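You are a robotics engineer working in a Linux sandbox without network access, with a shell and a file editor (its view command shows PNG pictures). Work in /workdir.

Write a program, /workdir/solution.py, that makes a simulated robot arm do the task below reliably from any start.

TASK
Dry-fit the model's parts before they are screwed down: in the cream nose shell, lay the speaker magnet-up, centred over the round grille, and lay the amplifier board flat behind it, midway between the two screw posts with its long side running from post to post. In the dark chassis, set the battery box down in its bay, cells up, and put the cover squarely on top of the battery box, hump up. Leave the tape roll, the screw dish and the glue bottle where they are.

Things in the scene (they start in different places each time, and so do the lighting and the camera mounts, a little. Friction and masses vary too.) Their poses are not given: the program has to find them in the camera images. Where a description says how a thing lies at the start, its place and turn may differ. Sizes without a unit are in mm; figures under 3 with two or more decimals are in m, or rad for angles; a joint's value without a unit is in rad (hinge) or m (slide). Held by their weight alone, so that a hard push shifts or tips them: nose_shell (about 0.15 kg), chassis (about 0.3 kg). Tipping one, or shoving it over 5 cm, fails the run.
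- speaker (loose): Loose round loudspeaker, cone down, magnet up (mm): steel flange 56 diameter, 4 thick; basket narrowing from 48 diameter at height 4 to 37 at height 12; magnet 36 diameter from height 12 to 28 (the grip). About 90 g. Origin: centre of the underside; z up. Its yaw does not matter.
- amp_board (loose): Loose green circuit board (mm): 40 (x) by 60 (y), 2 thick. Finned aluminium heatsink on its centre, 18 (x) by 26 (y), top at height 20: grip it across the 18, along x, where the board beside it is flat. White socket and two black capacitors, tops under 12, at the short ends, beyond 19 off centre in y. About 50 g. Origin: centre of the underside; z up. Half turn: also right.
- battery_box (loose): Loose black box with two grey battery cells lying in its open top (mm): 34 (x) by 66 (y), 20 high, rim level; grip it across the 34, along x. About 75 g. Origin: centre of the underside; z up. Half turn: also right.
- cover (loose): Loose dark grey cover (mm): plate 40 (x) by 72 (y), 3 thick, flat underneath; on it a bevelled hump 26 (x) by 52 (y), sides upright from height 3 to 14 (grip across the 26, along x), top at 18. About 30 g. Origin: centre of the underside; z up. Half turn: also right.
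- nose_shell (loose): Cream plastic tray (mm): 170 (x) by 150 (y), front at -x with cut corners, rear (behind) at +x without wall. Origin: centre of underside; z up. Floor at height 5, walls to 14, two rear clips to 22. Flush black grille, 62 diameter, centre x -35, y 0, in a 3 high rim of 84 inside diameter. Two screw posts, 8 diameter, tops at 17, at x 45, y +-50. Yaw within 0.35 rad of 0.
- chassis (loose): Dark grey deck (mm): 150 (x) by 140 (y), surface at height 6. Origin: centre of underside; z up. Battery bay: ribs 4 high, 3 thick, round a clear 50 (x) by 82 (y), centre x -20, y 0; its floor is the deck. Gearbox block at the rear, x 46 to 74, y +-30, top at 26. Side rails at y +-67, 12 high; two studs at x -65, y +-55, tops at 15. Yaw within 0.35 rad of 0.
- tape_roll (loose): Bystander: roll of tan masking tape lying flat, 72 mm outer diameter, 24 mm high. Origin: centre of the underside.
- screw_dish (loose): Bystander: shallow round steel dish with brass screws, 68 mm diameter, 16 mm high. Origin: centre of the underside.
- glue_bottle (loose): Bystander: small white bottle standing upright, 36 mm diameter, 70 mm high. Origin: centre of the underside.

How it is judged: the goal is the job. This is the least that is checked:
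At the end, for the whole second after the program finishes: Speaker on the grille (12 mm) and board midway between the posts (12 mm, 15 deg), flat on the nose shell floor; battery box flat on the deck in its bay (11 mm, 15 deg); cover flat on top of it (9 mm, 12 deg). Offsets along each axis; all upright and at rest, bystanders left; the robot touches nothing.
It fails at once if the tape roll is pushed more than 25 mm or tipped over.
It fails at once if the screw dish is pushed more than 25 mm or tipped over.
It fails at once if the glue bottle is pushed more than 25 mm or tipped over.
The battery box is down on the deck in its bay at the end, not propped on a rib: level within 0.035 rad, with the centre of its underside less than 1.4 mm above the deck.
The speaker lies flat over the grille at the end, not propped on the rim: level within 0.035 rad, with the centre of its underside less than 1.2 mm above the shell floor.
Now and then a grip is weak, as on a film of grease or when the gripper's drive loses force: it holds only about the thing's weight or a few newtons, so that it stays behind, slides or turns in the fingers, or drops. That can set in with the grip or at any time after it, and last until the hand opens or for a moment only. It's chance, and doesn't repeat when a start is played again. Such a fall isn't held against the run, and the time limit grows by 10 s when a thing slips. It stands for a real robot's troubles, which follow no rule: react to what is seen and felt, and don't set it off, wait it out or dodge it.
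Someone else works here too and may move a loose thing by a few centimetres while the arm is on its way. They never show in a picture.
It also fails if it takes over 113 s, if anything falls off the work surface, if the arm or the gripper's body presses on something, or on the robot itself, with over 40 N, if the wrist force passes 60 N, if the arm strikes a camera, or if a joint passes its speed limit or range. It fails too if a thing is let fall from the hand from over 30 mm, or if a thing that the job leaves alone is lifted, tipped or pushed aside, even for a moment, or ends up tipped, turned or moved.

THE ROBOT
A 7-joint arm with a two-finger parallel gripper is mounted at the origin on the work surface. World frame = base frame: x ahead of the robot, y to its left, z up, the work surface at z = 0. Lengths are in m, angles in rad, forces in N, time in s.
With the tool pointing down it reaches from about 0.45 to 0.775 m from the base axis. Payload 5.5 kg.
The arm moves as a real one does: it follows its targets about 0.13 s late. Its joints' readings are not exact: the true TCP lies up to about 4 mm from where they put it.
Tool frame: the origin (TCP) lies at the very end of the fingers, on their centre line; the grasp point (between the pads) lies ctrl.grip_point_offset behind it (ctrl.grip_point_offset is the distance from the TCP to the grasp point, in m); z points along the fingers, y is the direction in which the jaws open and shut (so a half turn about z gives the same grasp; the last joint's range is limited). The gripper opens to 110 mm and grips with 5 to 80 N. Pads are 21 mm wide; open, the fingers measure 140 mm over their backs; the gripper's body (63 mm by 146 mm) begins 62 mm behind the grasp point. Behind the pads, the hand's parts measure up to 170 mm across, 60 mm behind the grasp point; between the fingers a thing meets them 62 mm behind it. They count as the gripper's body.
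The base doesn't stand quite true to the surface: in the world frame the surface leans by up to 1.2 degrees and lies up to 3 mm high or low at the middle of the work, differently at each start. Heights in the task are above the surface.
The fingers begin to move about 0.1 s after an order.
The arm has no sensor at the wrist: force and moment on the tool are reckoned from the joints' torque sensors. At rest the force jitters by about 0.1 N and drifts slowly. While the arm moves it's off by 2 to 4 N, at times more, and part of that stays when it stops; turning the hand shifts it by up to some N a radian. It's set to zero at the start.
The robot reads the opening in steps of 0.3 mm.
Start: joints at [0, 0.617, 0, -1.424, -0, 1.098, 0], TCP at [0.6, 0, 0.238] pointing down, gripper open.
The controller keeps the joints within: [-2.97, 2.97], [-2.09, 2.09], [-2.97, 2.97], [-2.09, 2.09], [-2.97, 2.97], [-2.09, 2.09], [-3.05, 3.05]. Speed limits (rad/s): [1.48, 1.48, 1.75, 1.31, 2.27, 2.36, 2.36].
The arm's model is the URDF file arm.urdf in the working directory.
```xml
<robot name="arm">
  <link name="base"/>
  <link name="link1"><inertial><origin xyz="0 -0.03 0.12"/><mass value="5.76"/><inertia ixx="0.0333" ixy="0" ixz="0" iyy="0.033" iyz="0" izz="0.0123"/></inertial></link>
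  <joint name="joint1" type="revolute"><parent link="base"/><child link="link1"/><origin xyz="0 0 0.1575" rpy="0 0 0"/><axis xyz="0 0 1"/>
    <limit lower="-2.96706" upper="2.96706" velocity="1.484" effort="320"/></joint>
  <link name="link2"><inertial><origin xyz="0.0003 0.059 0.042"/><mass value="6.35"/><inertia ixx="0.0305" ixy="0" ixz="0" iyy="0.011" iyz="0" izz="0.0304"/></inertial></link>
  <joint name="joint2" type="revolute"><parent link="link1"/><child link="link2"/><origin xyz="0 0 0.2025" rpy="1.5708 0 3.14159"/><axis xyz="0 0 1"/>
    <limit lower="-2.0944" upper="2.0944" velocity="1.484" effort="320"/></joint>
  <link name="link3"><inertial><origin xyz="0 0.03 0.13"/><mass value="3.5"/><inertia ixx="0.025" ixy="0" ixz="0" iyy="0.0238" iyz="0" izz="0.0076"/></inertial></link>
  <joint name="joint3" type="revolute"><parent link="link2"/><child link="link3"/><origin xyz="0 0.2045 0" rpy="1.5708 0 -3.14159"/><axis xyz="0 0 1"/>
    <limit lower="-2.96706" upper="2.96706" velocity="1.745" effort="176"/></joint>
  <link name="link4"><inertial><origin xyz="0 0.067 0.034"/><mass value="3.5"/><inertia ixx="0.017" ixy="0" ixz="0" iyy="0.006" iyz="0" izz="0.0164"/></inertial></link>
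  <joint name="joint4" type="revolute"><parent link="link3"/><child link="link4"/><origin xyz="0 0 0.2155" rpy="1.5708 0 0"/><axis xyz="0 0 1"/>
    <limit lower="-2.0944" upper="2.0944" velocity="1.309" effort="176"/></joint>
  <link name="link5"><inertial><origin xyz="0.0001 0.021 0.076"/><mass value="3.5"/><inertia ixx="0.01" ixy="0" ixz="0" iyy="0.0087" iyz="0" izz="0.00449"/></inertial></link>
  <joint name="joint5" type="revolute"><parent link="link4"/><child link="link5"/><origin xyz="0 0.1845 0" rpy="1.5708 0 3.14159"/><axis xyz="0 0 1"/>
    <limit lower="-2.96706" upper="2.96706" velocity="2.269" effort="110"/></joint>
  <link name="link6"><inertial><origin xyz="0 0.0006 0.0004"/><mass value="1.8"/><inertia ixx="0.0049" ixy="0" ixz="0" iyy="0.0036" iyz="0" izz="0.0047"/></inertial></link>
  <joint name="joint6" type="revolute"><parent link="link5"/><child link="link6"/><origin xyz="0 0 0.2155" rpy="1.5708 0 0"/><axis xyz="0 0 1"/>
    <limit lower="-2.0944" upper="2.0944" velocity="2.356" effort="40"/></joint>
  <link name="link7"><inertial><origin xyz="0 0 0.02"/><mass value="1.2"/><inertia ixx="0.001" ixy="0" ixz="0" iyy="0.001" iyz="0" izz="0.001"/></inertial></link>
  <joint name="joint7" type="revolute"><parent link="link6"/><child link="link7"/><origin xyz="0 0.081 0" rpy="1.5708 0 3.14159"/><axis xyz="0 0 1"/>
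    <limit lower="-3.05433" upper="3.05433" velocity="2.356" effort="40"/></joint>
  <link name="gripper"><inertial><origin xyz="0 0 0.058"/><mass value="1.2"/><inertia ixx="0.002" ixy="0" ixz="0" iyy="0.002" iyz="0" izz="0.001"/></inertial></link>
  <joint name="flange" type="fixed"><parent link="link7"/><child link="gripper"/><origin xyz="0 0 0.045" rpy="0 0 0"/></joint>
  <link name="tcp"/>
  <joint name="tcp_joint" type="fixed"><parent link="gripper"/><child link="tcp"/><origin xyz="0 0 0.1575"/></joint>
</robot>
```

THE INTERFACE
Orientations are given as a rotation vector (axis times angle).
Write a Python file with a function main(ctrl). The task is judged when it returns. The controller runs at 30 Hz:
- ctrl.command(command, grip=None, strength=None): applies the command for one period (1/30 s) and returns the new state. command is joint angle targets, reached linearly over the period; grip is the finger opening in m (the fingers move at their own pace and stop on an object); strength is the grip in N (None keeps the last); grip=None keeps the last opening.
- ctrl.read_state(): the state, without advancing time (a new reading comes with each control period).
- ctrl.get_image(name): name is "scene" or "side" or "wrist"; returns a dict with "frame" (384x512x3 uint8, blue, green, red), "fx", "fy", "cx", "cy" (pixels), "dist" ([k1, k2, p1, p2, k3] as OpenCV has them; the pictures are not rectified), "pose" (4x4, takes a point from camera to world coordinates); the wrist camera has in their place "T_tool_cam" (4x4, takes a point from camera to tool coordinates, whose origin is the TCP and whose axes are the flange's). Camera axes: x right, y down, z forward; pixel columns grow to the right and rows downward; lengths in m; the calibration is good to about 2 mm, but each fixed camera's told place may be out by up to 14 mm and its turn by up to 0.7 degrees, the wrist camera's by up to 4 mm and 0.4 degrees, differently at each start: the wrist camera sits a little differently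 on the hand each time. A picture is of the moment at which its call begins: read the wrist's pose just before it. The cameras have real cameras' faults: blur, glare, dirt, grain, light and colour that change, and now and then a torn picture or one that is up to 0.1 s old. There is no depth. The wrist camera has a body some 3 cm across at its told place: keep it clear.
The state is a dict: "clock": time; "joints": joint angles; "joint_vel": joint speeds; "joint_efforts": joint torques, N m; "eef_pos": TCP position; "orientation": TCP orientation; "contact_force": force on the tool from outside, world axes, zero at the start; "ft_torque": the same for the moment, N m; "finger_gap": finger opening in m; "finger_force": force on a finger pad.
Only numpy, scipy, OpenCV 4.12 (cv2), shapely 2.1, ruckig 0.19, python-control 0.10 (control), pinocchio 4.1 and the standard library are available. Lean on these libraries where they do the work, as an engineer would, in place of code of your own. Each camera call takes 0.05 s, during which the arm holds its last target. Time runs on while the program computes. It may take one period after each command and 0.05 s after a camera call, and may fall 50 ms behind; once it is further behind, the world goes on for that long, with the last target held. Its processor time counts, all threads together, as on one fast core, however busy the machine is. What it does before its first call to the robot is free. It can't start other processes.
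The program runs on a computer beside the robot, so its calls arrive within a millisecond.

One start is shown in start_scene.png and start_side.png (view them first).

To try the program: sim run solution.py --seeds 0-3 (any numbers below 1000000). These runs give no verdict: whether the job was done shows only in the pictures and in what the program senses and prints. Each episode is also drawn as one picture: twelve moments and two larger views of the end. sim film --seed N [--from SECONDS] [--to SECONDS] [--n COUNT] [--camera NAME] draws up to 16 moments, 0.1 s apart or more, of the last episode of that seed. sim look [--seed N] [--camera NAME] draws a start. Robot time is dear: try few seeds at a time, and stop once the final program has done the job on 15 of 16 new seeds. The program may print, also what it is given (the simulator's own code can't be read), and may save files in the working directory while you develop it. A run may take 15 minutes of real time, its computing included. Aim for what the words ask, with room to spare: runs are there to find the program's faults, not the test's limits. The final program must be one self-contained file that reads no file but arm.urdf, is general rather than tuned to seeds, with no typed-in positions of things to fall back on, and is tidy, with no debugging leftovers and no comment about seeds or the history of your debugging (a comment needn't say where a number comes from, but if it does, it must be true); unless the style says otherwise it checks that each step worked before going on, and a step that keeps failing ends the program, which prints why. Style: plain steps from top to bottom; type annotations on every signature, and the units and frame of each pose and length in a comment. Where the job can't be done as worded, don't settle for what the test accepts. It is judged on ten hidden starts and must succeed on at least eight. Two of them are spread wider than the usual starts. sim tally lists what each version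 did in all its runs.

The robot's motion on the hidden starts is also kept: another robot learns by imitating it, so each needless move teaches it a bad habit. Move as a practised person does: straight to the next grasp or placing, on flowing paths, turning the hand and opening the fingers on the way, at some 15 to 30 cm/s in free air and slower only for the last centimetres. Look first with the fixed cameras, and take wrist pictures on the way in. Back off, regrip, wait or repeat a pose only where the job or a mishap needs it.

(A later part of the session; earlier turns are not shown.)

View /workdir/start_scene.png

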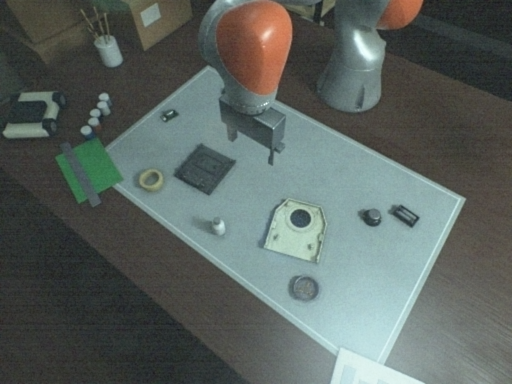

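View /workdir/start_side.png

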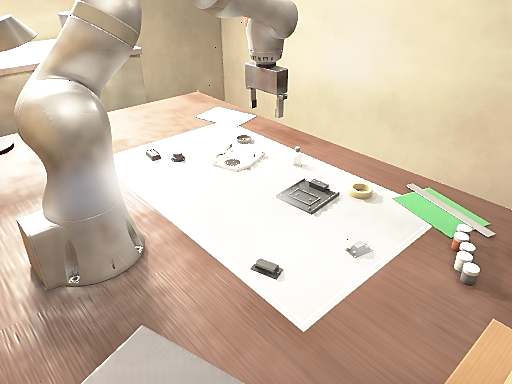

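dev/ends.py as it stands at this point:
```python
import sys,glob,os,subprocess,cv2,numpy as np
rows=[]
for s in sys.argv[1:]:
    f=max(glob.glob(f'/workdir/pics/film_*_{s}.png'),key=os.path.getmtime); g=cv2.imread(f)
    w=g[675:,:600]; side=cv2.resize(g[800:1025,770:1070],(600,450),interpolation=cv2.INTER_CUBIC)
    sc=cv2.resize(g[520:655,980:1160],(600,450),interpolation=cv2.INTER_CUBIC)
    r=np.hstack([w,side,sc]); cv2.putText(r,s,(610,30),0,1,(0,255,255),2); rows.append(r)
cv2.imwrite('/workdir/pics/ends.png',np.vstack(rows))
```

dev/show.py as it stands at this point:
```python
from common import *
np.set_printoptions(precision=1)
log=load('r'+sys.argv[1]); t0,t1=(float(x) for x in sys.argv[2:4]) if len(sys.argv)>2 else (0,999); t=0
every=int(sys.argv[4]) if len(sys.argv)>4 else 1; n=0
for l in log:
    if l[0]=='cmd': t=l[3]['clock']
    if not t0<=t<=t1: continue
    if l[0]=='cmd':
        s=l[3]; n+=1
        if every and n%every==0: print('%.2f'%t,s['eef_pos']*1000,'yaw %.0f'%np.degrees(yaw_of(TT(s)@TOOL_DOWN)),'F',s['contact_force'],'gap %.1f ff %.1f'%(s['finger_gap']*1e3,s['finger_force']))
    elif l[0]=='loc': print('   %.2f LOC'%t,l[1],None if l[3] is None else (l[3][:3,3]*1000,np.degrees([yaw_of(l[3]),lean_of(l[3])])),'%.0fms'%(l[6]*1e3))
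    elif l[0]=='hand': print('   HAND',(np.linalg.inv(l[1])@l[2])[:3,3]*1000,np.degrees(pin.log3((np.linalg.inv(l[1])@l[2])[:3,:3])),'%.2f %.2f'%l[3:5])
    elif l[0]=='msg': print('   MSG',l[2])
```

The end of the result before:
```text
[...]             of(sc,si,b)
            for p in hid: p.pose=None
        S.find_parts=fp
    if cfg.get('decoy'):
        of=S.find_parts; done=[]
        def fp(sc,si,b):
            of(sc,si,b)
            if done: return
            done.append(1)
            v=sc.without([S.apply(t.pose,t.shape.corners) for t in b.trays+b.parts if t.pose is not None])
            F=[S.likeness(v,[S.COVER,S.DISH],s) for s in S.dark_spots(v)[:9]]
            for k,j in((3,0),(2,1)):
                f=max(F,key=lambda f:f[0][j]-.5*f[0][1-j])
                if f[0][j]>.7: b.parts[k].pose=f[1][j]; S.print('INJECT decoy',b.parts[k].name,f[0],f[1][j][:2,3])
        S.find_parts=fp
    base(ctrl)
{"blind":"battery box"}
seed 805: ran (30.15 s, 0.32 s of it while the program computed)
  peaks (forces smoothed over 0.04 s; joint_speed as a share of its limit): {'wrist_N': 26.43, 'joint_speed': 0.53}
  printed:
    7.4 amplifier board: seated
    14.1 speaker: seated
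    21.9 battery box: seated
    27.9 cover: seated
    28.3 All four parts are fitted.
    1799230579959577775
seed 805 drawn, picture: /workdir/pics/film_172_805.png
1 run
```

```bash
cd /workdir; export OMP_NUM_THREADS=1 OPENBLAS_NUM_THREADS=1; echo '{"drop":{"cover":["d",0.04]}}' > dev/fault.json; sim run dev/fault.py --seeds 805 | grep -v drawn; echo '{"drop":{"cover":["h",0.04],"battery box":["d",0.03]}}' > dev/fault.json; sim run dev/fault.py --seeds 24 | grep -v drawn; python3 dev/ends.py 805 24
```

View /workdir/pics/ends.png

```text
seed 805: ran (29.17 s, 0.33 s of it while the program computed)
  peaks (forces smoothed over 0.04 s; joint_speed as a share of its limit): {'wrist_N': 26.4, 'joint_speed': 0.53}
  printed:
    7.2 amplifier board: seated
    14.0 speaker: seated
    21.8 battery box: seated
    26.3 INJECT drop cover [-11.  36.  97.]
    26.7 cover: it slipped from the fingers
    27.2 cover: seated
    27.3 All four parts are fitted.
    1799230622719856666
1 run
seed 24: stopped at 20.95 s: the force at the wrist passed 60 N (20.95 s, 1.7 s of it while the program computed)
  peaks (forces smoothed over 0.04 s; joint_speed as a share of its limit): {'wrist_N': 63.98, 'joint_speed': 0.66}
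  printed:
    5.5 INJECT drop battery box [ 7. 24. 96.]
    5.8 battery box: it slipped from the fingers
    9.1 battery box: it slipped from the fingers
    15.2 battery box: it may not lie right, and is looked at from above
    15.6 battery box: seated
    20.6 INJECT drop cover [-1. -1. 36.]
    1799230673696112168
1 run
```

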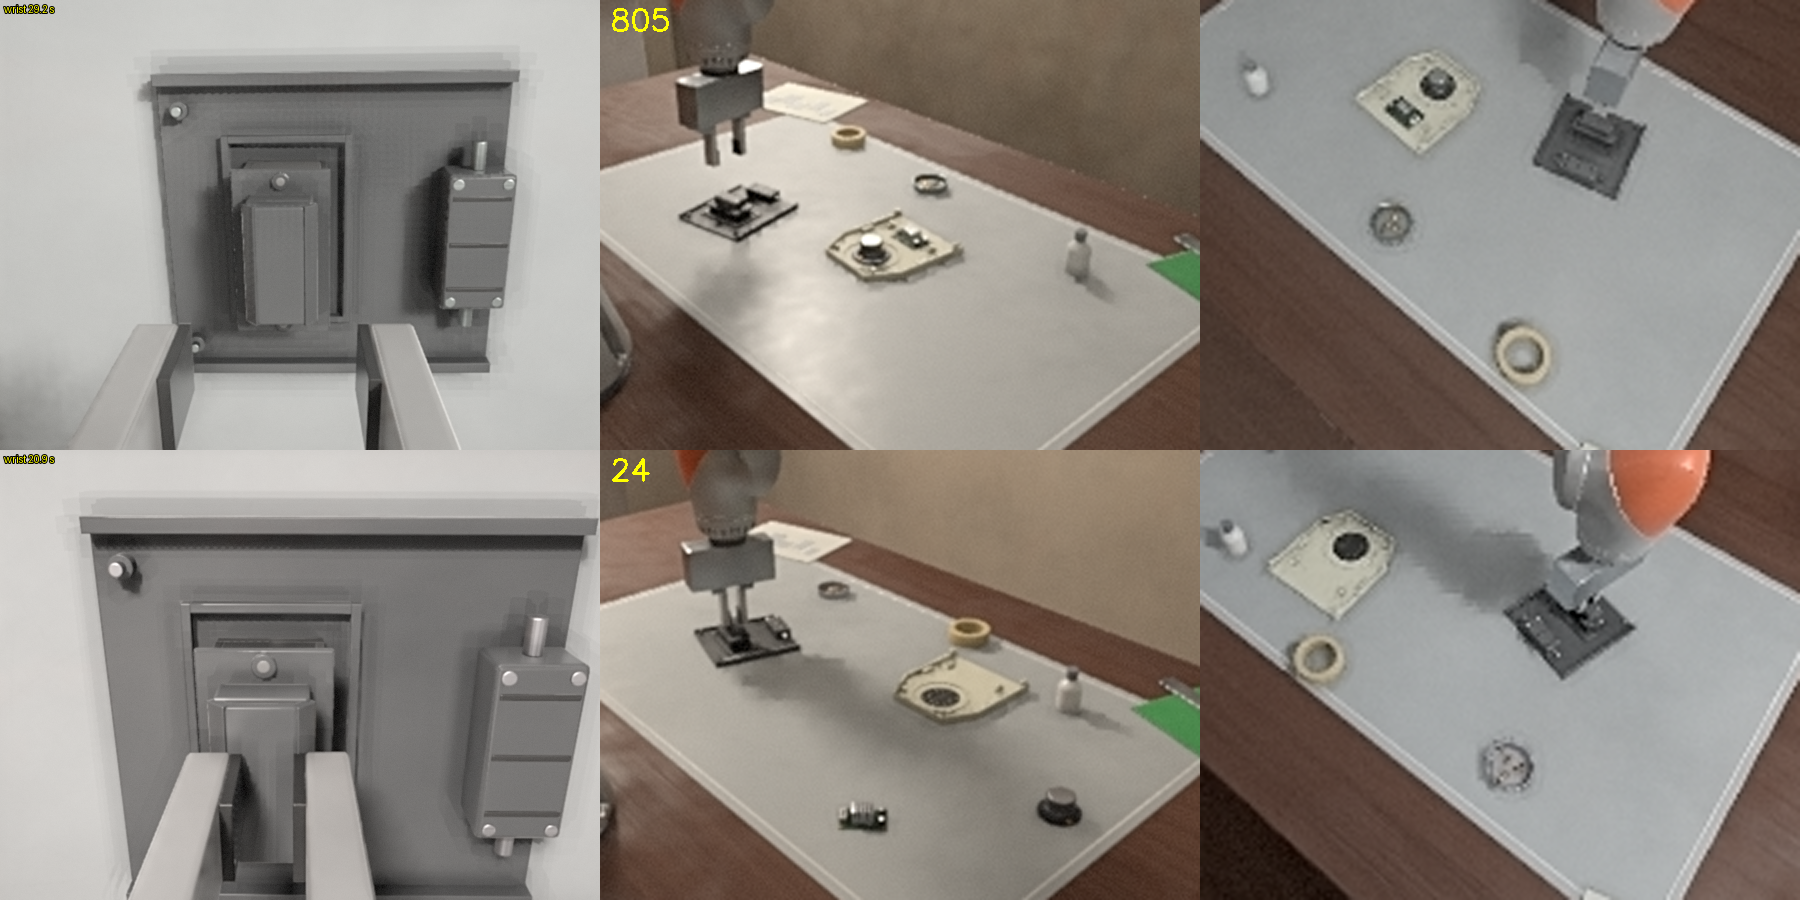

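```bash
cd /workdir; mv data/run_1799230673696112168.pkl data/r24b.pkl; python3 dev/show.py 24b 20.3 21.1 1; python3 dev/show.py 805 27.0 27.9 1 | cut -c1-110
```

```text
20.37 [472.3 205.2  84.1] yaw 73 F [-0.8 -2.9 -0.5] gap 25.8 ff 15.0
20.40 [472.3 205.1  81. ] yaw 73 F [-0.3 -2.5  0.3] gap 25.8 ff 15.0
20.43 [472.3 205.   77.6] yaw 73 F [-0.1 -2.  -0.3] gap 25.8 ff 15.0
20.47 [472.3 204.9  74.3] yaw 73 F [ 0.1 -2.  -0.8] gap 25.8 ff 15.0
   20.47 LOC chassis (array([492.9, 201.6,   4.5]), array([-16.7,   0. ])) 52ms
20.55 [472.3 204.8  67. ] yaw 73 F [ 0.2 -2.3 -1.6] gap 25.8 ff 15.0
   MSG INJECT drop cover [-1. -1. 36.]
20.58 [472.3 204.8  64.7] yaw 73 F [ 0.6 -2.  -0.2] gap 25.8 ff 15.0
20.62 [472.4 204.9  62.4] yaw 74 F [ 0.1 -2.4 -0.8] gap 25.8 ff 15.0
20.65 [472.5 205.1  60.1] yaw 74 F [ 0.3 -2.5 -1. ] gap 25.8 ff 15.0
   20.65 LOC chassis (array([492.9, 201.6,   4.9]), array([-16.7,   0. ])) 47ms
20.73 [472.7 205.3  55.1] yaw 74 F [ 0.4 -1.9 -1.2] gap 28.5 ff 0.0
20.77 [472.8 205.4  53.6] yaw 74 F [ 0.2 -2.1 -0.5] gap 28.8 ff 0.0
20.80 [472.9 205.5  52.1] yaw 74 F [ 0.4 -2.5 -0.8] gap 28.8 ff 0.0
20.83 [472.9 205.5  50.6] yaw 74 F [ 0.3 -2.8 -0.4] gap 28.8 ff 0.0
   20.83 LOC chassis (array([492.9, 201.6,   4.9]), array([-16.7,   0. ])) 47ms
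20.92 [473.4 205.6  47.7] yaw 74 F [ -1.3 -12.8  64. ] gap 14.6 ff 35.2
27.00 [412.8 181.2  49.1] yaw 102 F [-2.7  3.6 -0.3] gap 25.8 ff 15.0
27.03 [412.9 181.1  47.5] yaw 102 F [-3.5  3.2 -0.4] gap 25.8 ff 15.0
27.07 [412.9 181.   45.9] yaw 102 F [-3.6  3.4 -0. ] gap 25.8 ff 15.0
   27.07 LOC chassis (array([432.5, 185.3,  -4.5]), array([12.1,  0. ])) 48ms
27.15 [412.9 181.   41.8] yaw 102 F [-3.5  3.4 -0. ] gap 25.8 ff 15.0
27.18 [412.9 181.   40.5] yaw 102 F [-3.1  3.5  0.1] gap 25.8 ff 15.0
27.22 [412.9 181.   39.3] yaw 102 F [-3.   3.5 -0.1] gap 25.8 ff 15.0
27.25 [412.9 181.   38.1] yaw 102 F [-2.7  3.3  0.2] gap 25.8 ff 15.0
   27.25 LOC chassis (array([432.6, 185.3,  -4.5]), array([12.,  0.])) 48ms
27.33 [412.9 181.   35.4] yaw 102 F [-2.4  3.7 -0.3] gap 25.8 ff 15.0
27.37 [412.9 181.   34.6] yaw 102 F [-2.5  3.5  0.1] gap 25.8 ff 15.0
27.40 [412.9 181.   33.8] yaw 102 F [-2.4  3.5 -0.1] gap 25.8 ff 15.0
27.43 [412.9 181.   33. ] yaw 102 F [-2.   3.6  0.1] gap 25.8 ff 15.0
27.47 [412.9 181.   32.2] yaw 102 F [-2.1  3.4  0.1] gap 25.8 ff 15.0
27.50 [412.9 181.1  31.5] yaw 102 F [-2.1  3.4  0.2] gap 25.8 ff 15.0
27.53 [412.9 181.1  30.9] yaw 102 F [-2.1  3.6  0.3] gap 25.8 ff 15.0
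27.57 [412.9 181.1  30.3] yaw 102 F [-2.1  3.4  0.4] gap 25.8 ff 15.0
27.60 [412.9 181.1  29.8] yaw 102 F [-2.1  3.5  0.4] gap 25.8 ff 15.0
27.63 [412.9 181.1  29.3] yaw 102 F [-2.2  3.5  0.2] gap 25.8 ff 15.0
27.67 [412.9 181.1  28.8] yaw 102 F [-2.2  3.7  0.5] gap 25.8 ff 15.0
27.70 [412.9 181.1  28.4] yaw 102 F [-2.2  3.5  1.5] gap 25.8 ff 15.0
27.73 [413.  181.1  28. ] yaw 102 F [-3.7  1.8 13.8] gap 25.8 ff 15.1
27.77 [413.  181.1  27.7] yaw 102 F [-5.9  1.6 25.8] gap 25.8 ff 15.1
27.80 [412.9 181.   27.8] yaw 102 F [-4.9  2.1 12.4] gap 25.8 ff 15.1
27.83 [412.9 181.1  28. ] yaw 102 F [-2.6  3.5  0.8] gap 25.8 ff 15.0
27.87 [412.9 181.1  28.3] yaw 102 F [-2.5  3.5  1.4] gap 30.5 ff 0.0
27.90 [413.  181.1  28.5] yaw 102 F [-2.6  3.3  1.3] gap 38.0 ff 0.0
```

```bash
cd /workdir; export OMP_NUM_THREADS=1 OPENBLAS_NUM_THREADS=1; python3 - <<'E'
import ast,re
s=open('solution.py').read(); t=ast.parse(s)
for n in ast.walk(t):
    if isinstance(n,ast.FunctionDef):
        if n.returns is None or any(a.annotation is None and a.arg!='self' for a in n.args.args): print('unannotated',n.name)
    if isinstance(n,(ast.FunctionDef,ast.ClassDef)) and len(re.findall(r'\b'+n.name+r'\b',s))<2 and n.name!='main': print('unused',n.name)
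for n in set(re.findall(r'^([A-Z_]+) =',s,re.M)):
    if len(re.findall(r'\b'+n+r'\b',s))<2: print('unused',n)
print(len(s.splitlines()), re.findall(r'(?i)seed|debug',s))
E
sim run solution.py --seeds 900-903 | grep -v drawn; python3 dev/ends.py 900 901 902 903; sim tally | tail -1
```

View /workdir/pics/ends.png

```text
1347 []
seed 900: ran (31.7 s, 0.35 s of it while the program computed)
  peaks (forces smoothed over 0.04 s; joint_speed as a share of its limit): {'wrist_N': 21.41, 'joint_speed': 0.59}
  printed:
    amplifier board: seated
    battery box: seated
    speaker: seated
    cover: seated
    All four parts are fitted.
seed 901: ran (31.87 s, 0.31 s of it while the program computed)
  peaks (forces smoothed over 0.04 s; joint_speed as a share of its limit): {'wrist_N': 26.34, 'joint_speed': 0.57}
  printed:
    amplifier board: seated
    battery box: seated
    speaker: seated
    cover: seated
    All four parts are fitted.
seed 902: ran (32.03 s, 0.23 s of it while the program computed)
  peaks (forces smoothed over 0.04 s; joint_speed as a share of its limit): {'wrist_N': 24.84, 'joint_speed': 0.43}; upsets: ['speaker was moved 22 mm at 9.3 s']
  printed:
    amplifier board: seated
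    speaker: seated
    battery box: seated
    cover: seated
    All four parts are fitted.
seed 903: ran (37.97 s, 0.55 s of it while the program computed)
  peaks (forces smoothed over 0.04 s; joint_speed as a share of its limit): {'wrist_N': 22.84, 'joint_speed': 0.59}
  printed:
    battery box: it slipped from the fingers
    battery box: seated
    speaker: it slipped from the fingers
    speaker: seated
    cover: seated
    amplifier board: seated
    All four parts are fitted.
4 run
version 23, solution.py as it stands: 4 runs, on seeds 900-903; peak wrist force 26 N, highest fall 0 mm, largest shift of a thing to be left alone 0 mm
```

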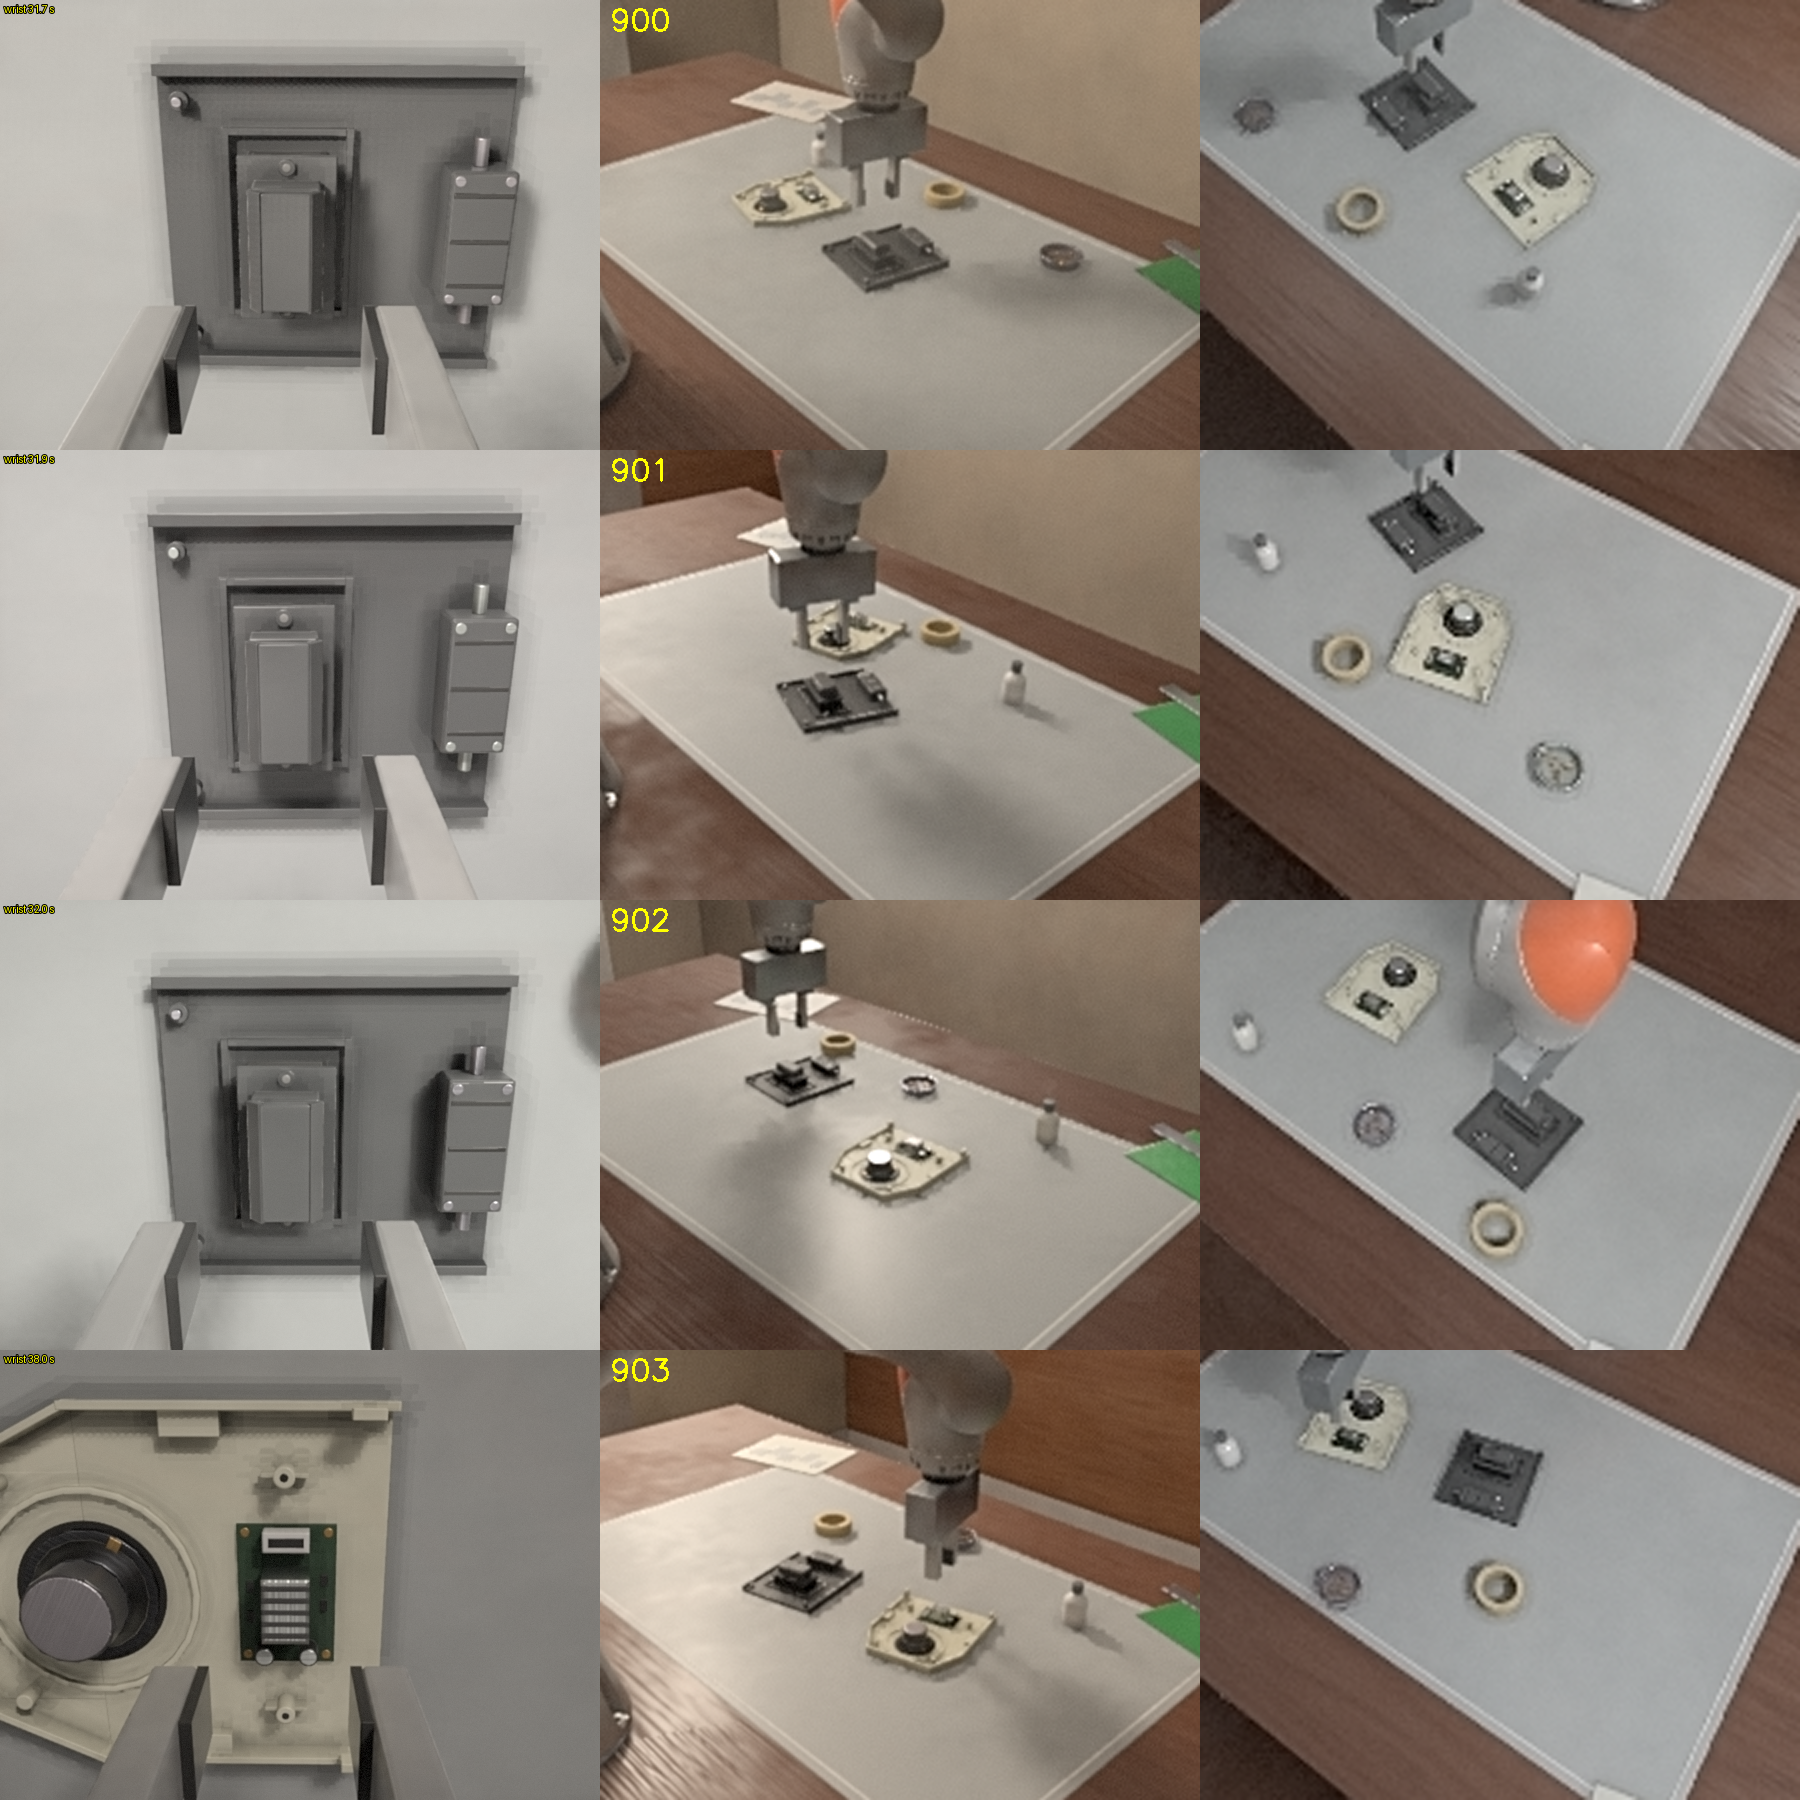

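```bash
cd /workdir; export OMP_NUM_THREADS=1 OPENBLAS_NUM_THREADS=1; sim run solution.py --seeds 904-907 | grep -v drawn; python3 dev/ends.py 904 905 906 907; sim tally | tail -1
```

View /workdir/pics/ends.png

```text
seed 904: ran (33.86 s, 0.33 s of it while the program computed)
  peaks (forces smoothed over 0.04 s; joint_speed as a share of its limit): {'wrist_N': 22.44, 'joint_speed': 0.48}; upsets: ['speaker was moved 30 mm at 18.2 s']
  printed:
    battery box: seated
    cover: it slipped from the fingers
    cover: seated
    speaker: seated
    amplifier board: seated
    All four parts are fitted.
seed 905: ran (39.42 s, 0.52 s of it while the program computed)
  peaks (forces smoothed over 0.04 s; joint_speed as a share of its limit): {'wrist_N': 22.35, 'joint_speed': 0.5}; upsets: ['speaker was moved 29 mm at 1.8 s']
  printed:
    speaker: seated
    amplifier board: it slipped from the fingers
    amplifier board: seated
    battery box: seated
    cover: seated
    All four parts are fitted.
seed 906: ran (36.49 s, 0.39 s of it while the program computed)
  peaks (forces smoothed over 0.04 s; joint_speed as a share of its limit): {'wrist_N': 19.86, 'joint_speed': 0.53}; upsets: ['speaker was moved 26 mm at 1.9 s']
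  printed:
    speaker: seated
    battery box: seated
    cover: seated
    amplifier board: seated
    All four parts are fitted.
seed 907: ran (35.04 s, 0.41 s of it while the program computed)
  peaks (forces smoothed over 0.04 s; joint_speed as a share of its limit): {'wrist_N': 25.3, 'joint_speed': 0.46}; upsets: ['speaker was moved 28 mm at 1.7 s']
  printed:
    speaker: seated
    battery box: seated
    cover: seated
    amplifier board: seated
    All four parts are fitted.
4 run
version 23, solution.py as it stands: 8 runs, on seeds 900-907; peak wrist force 26 N, highest fall 49 mm, largest shift of a thing to be left alone 0 mm
```

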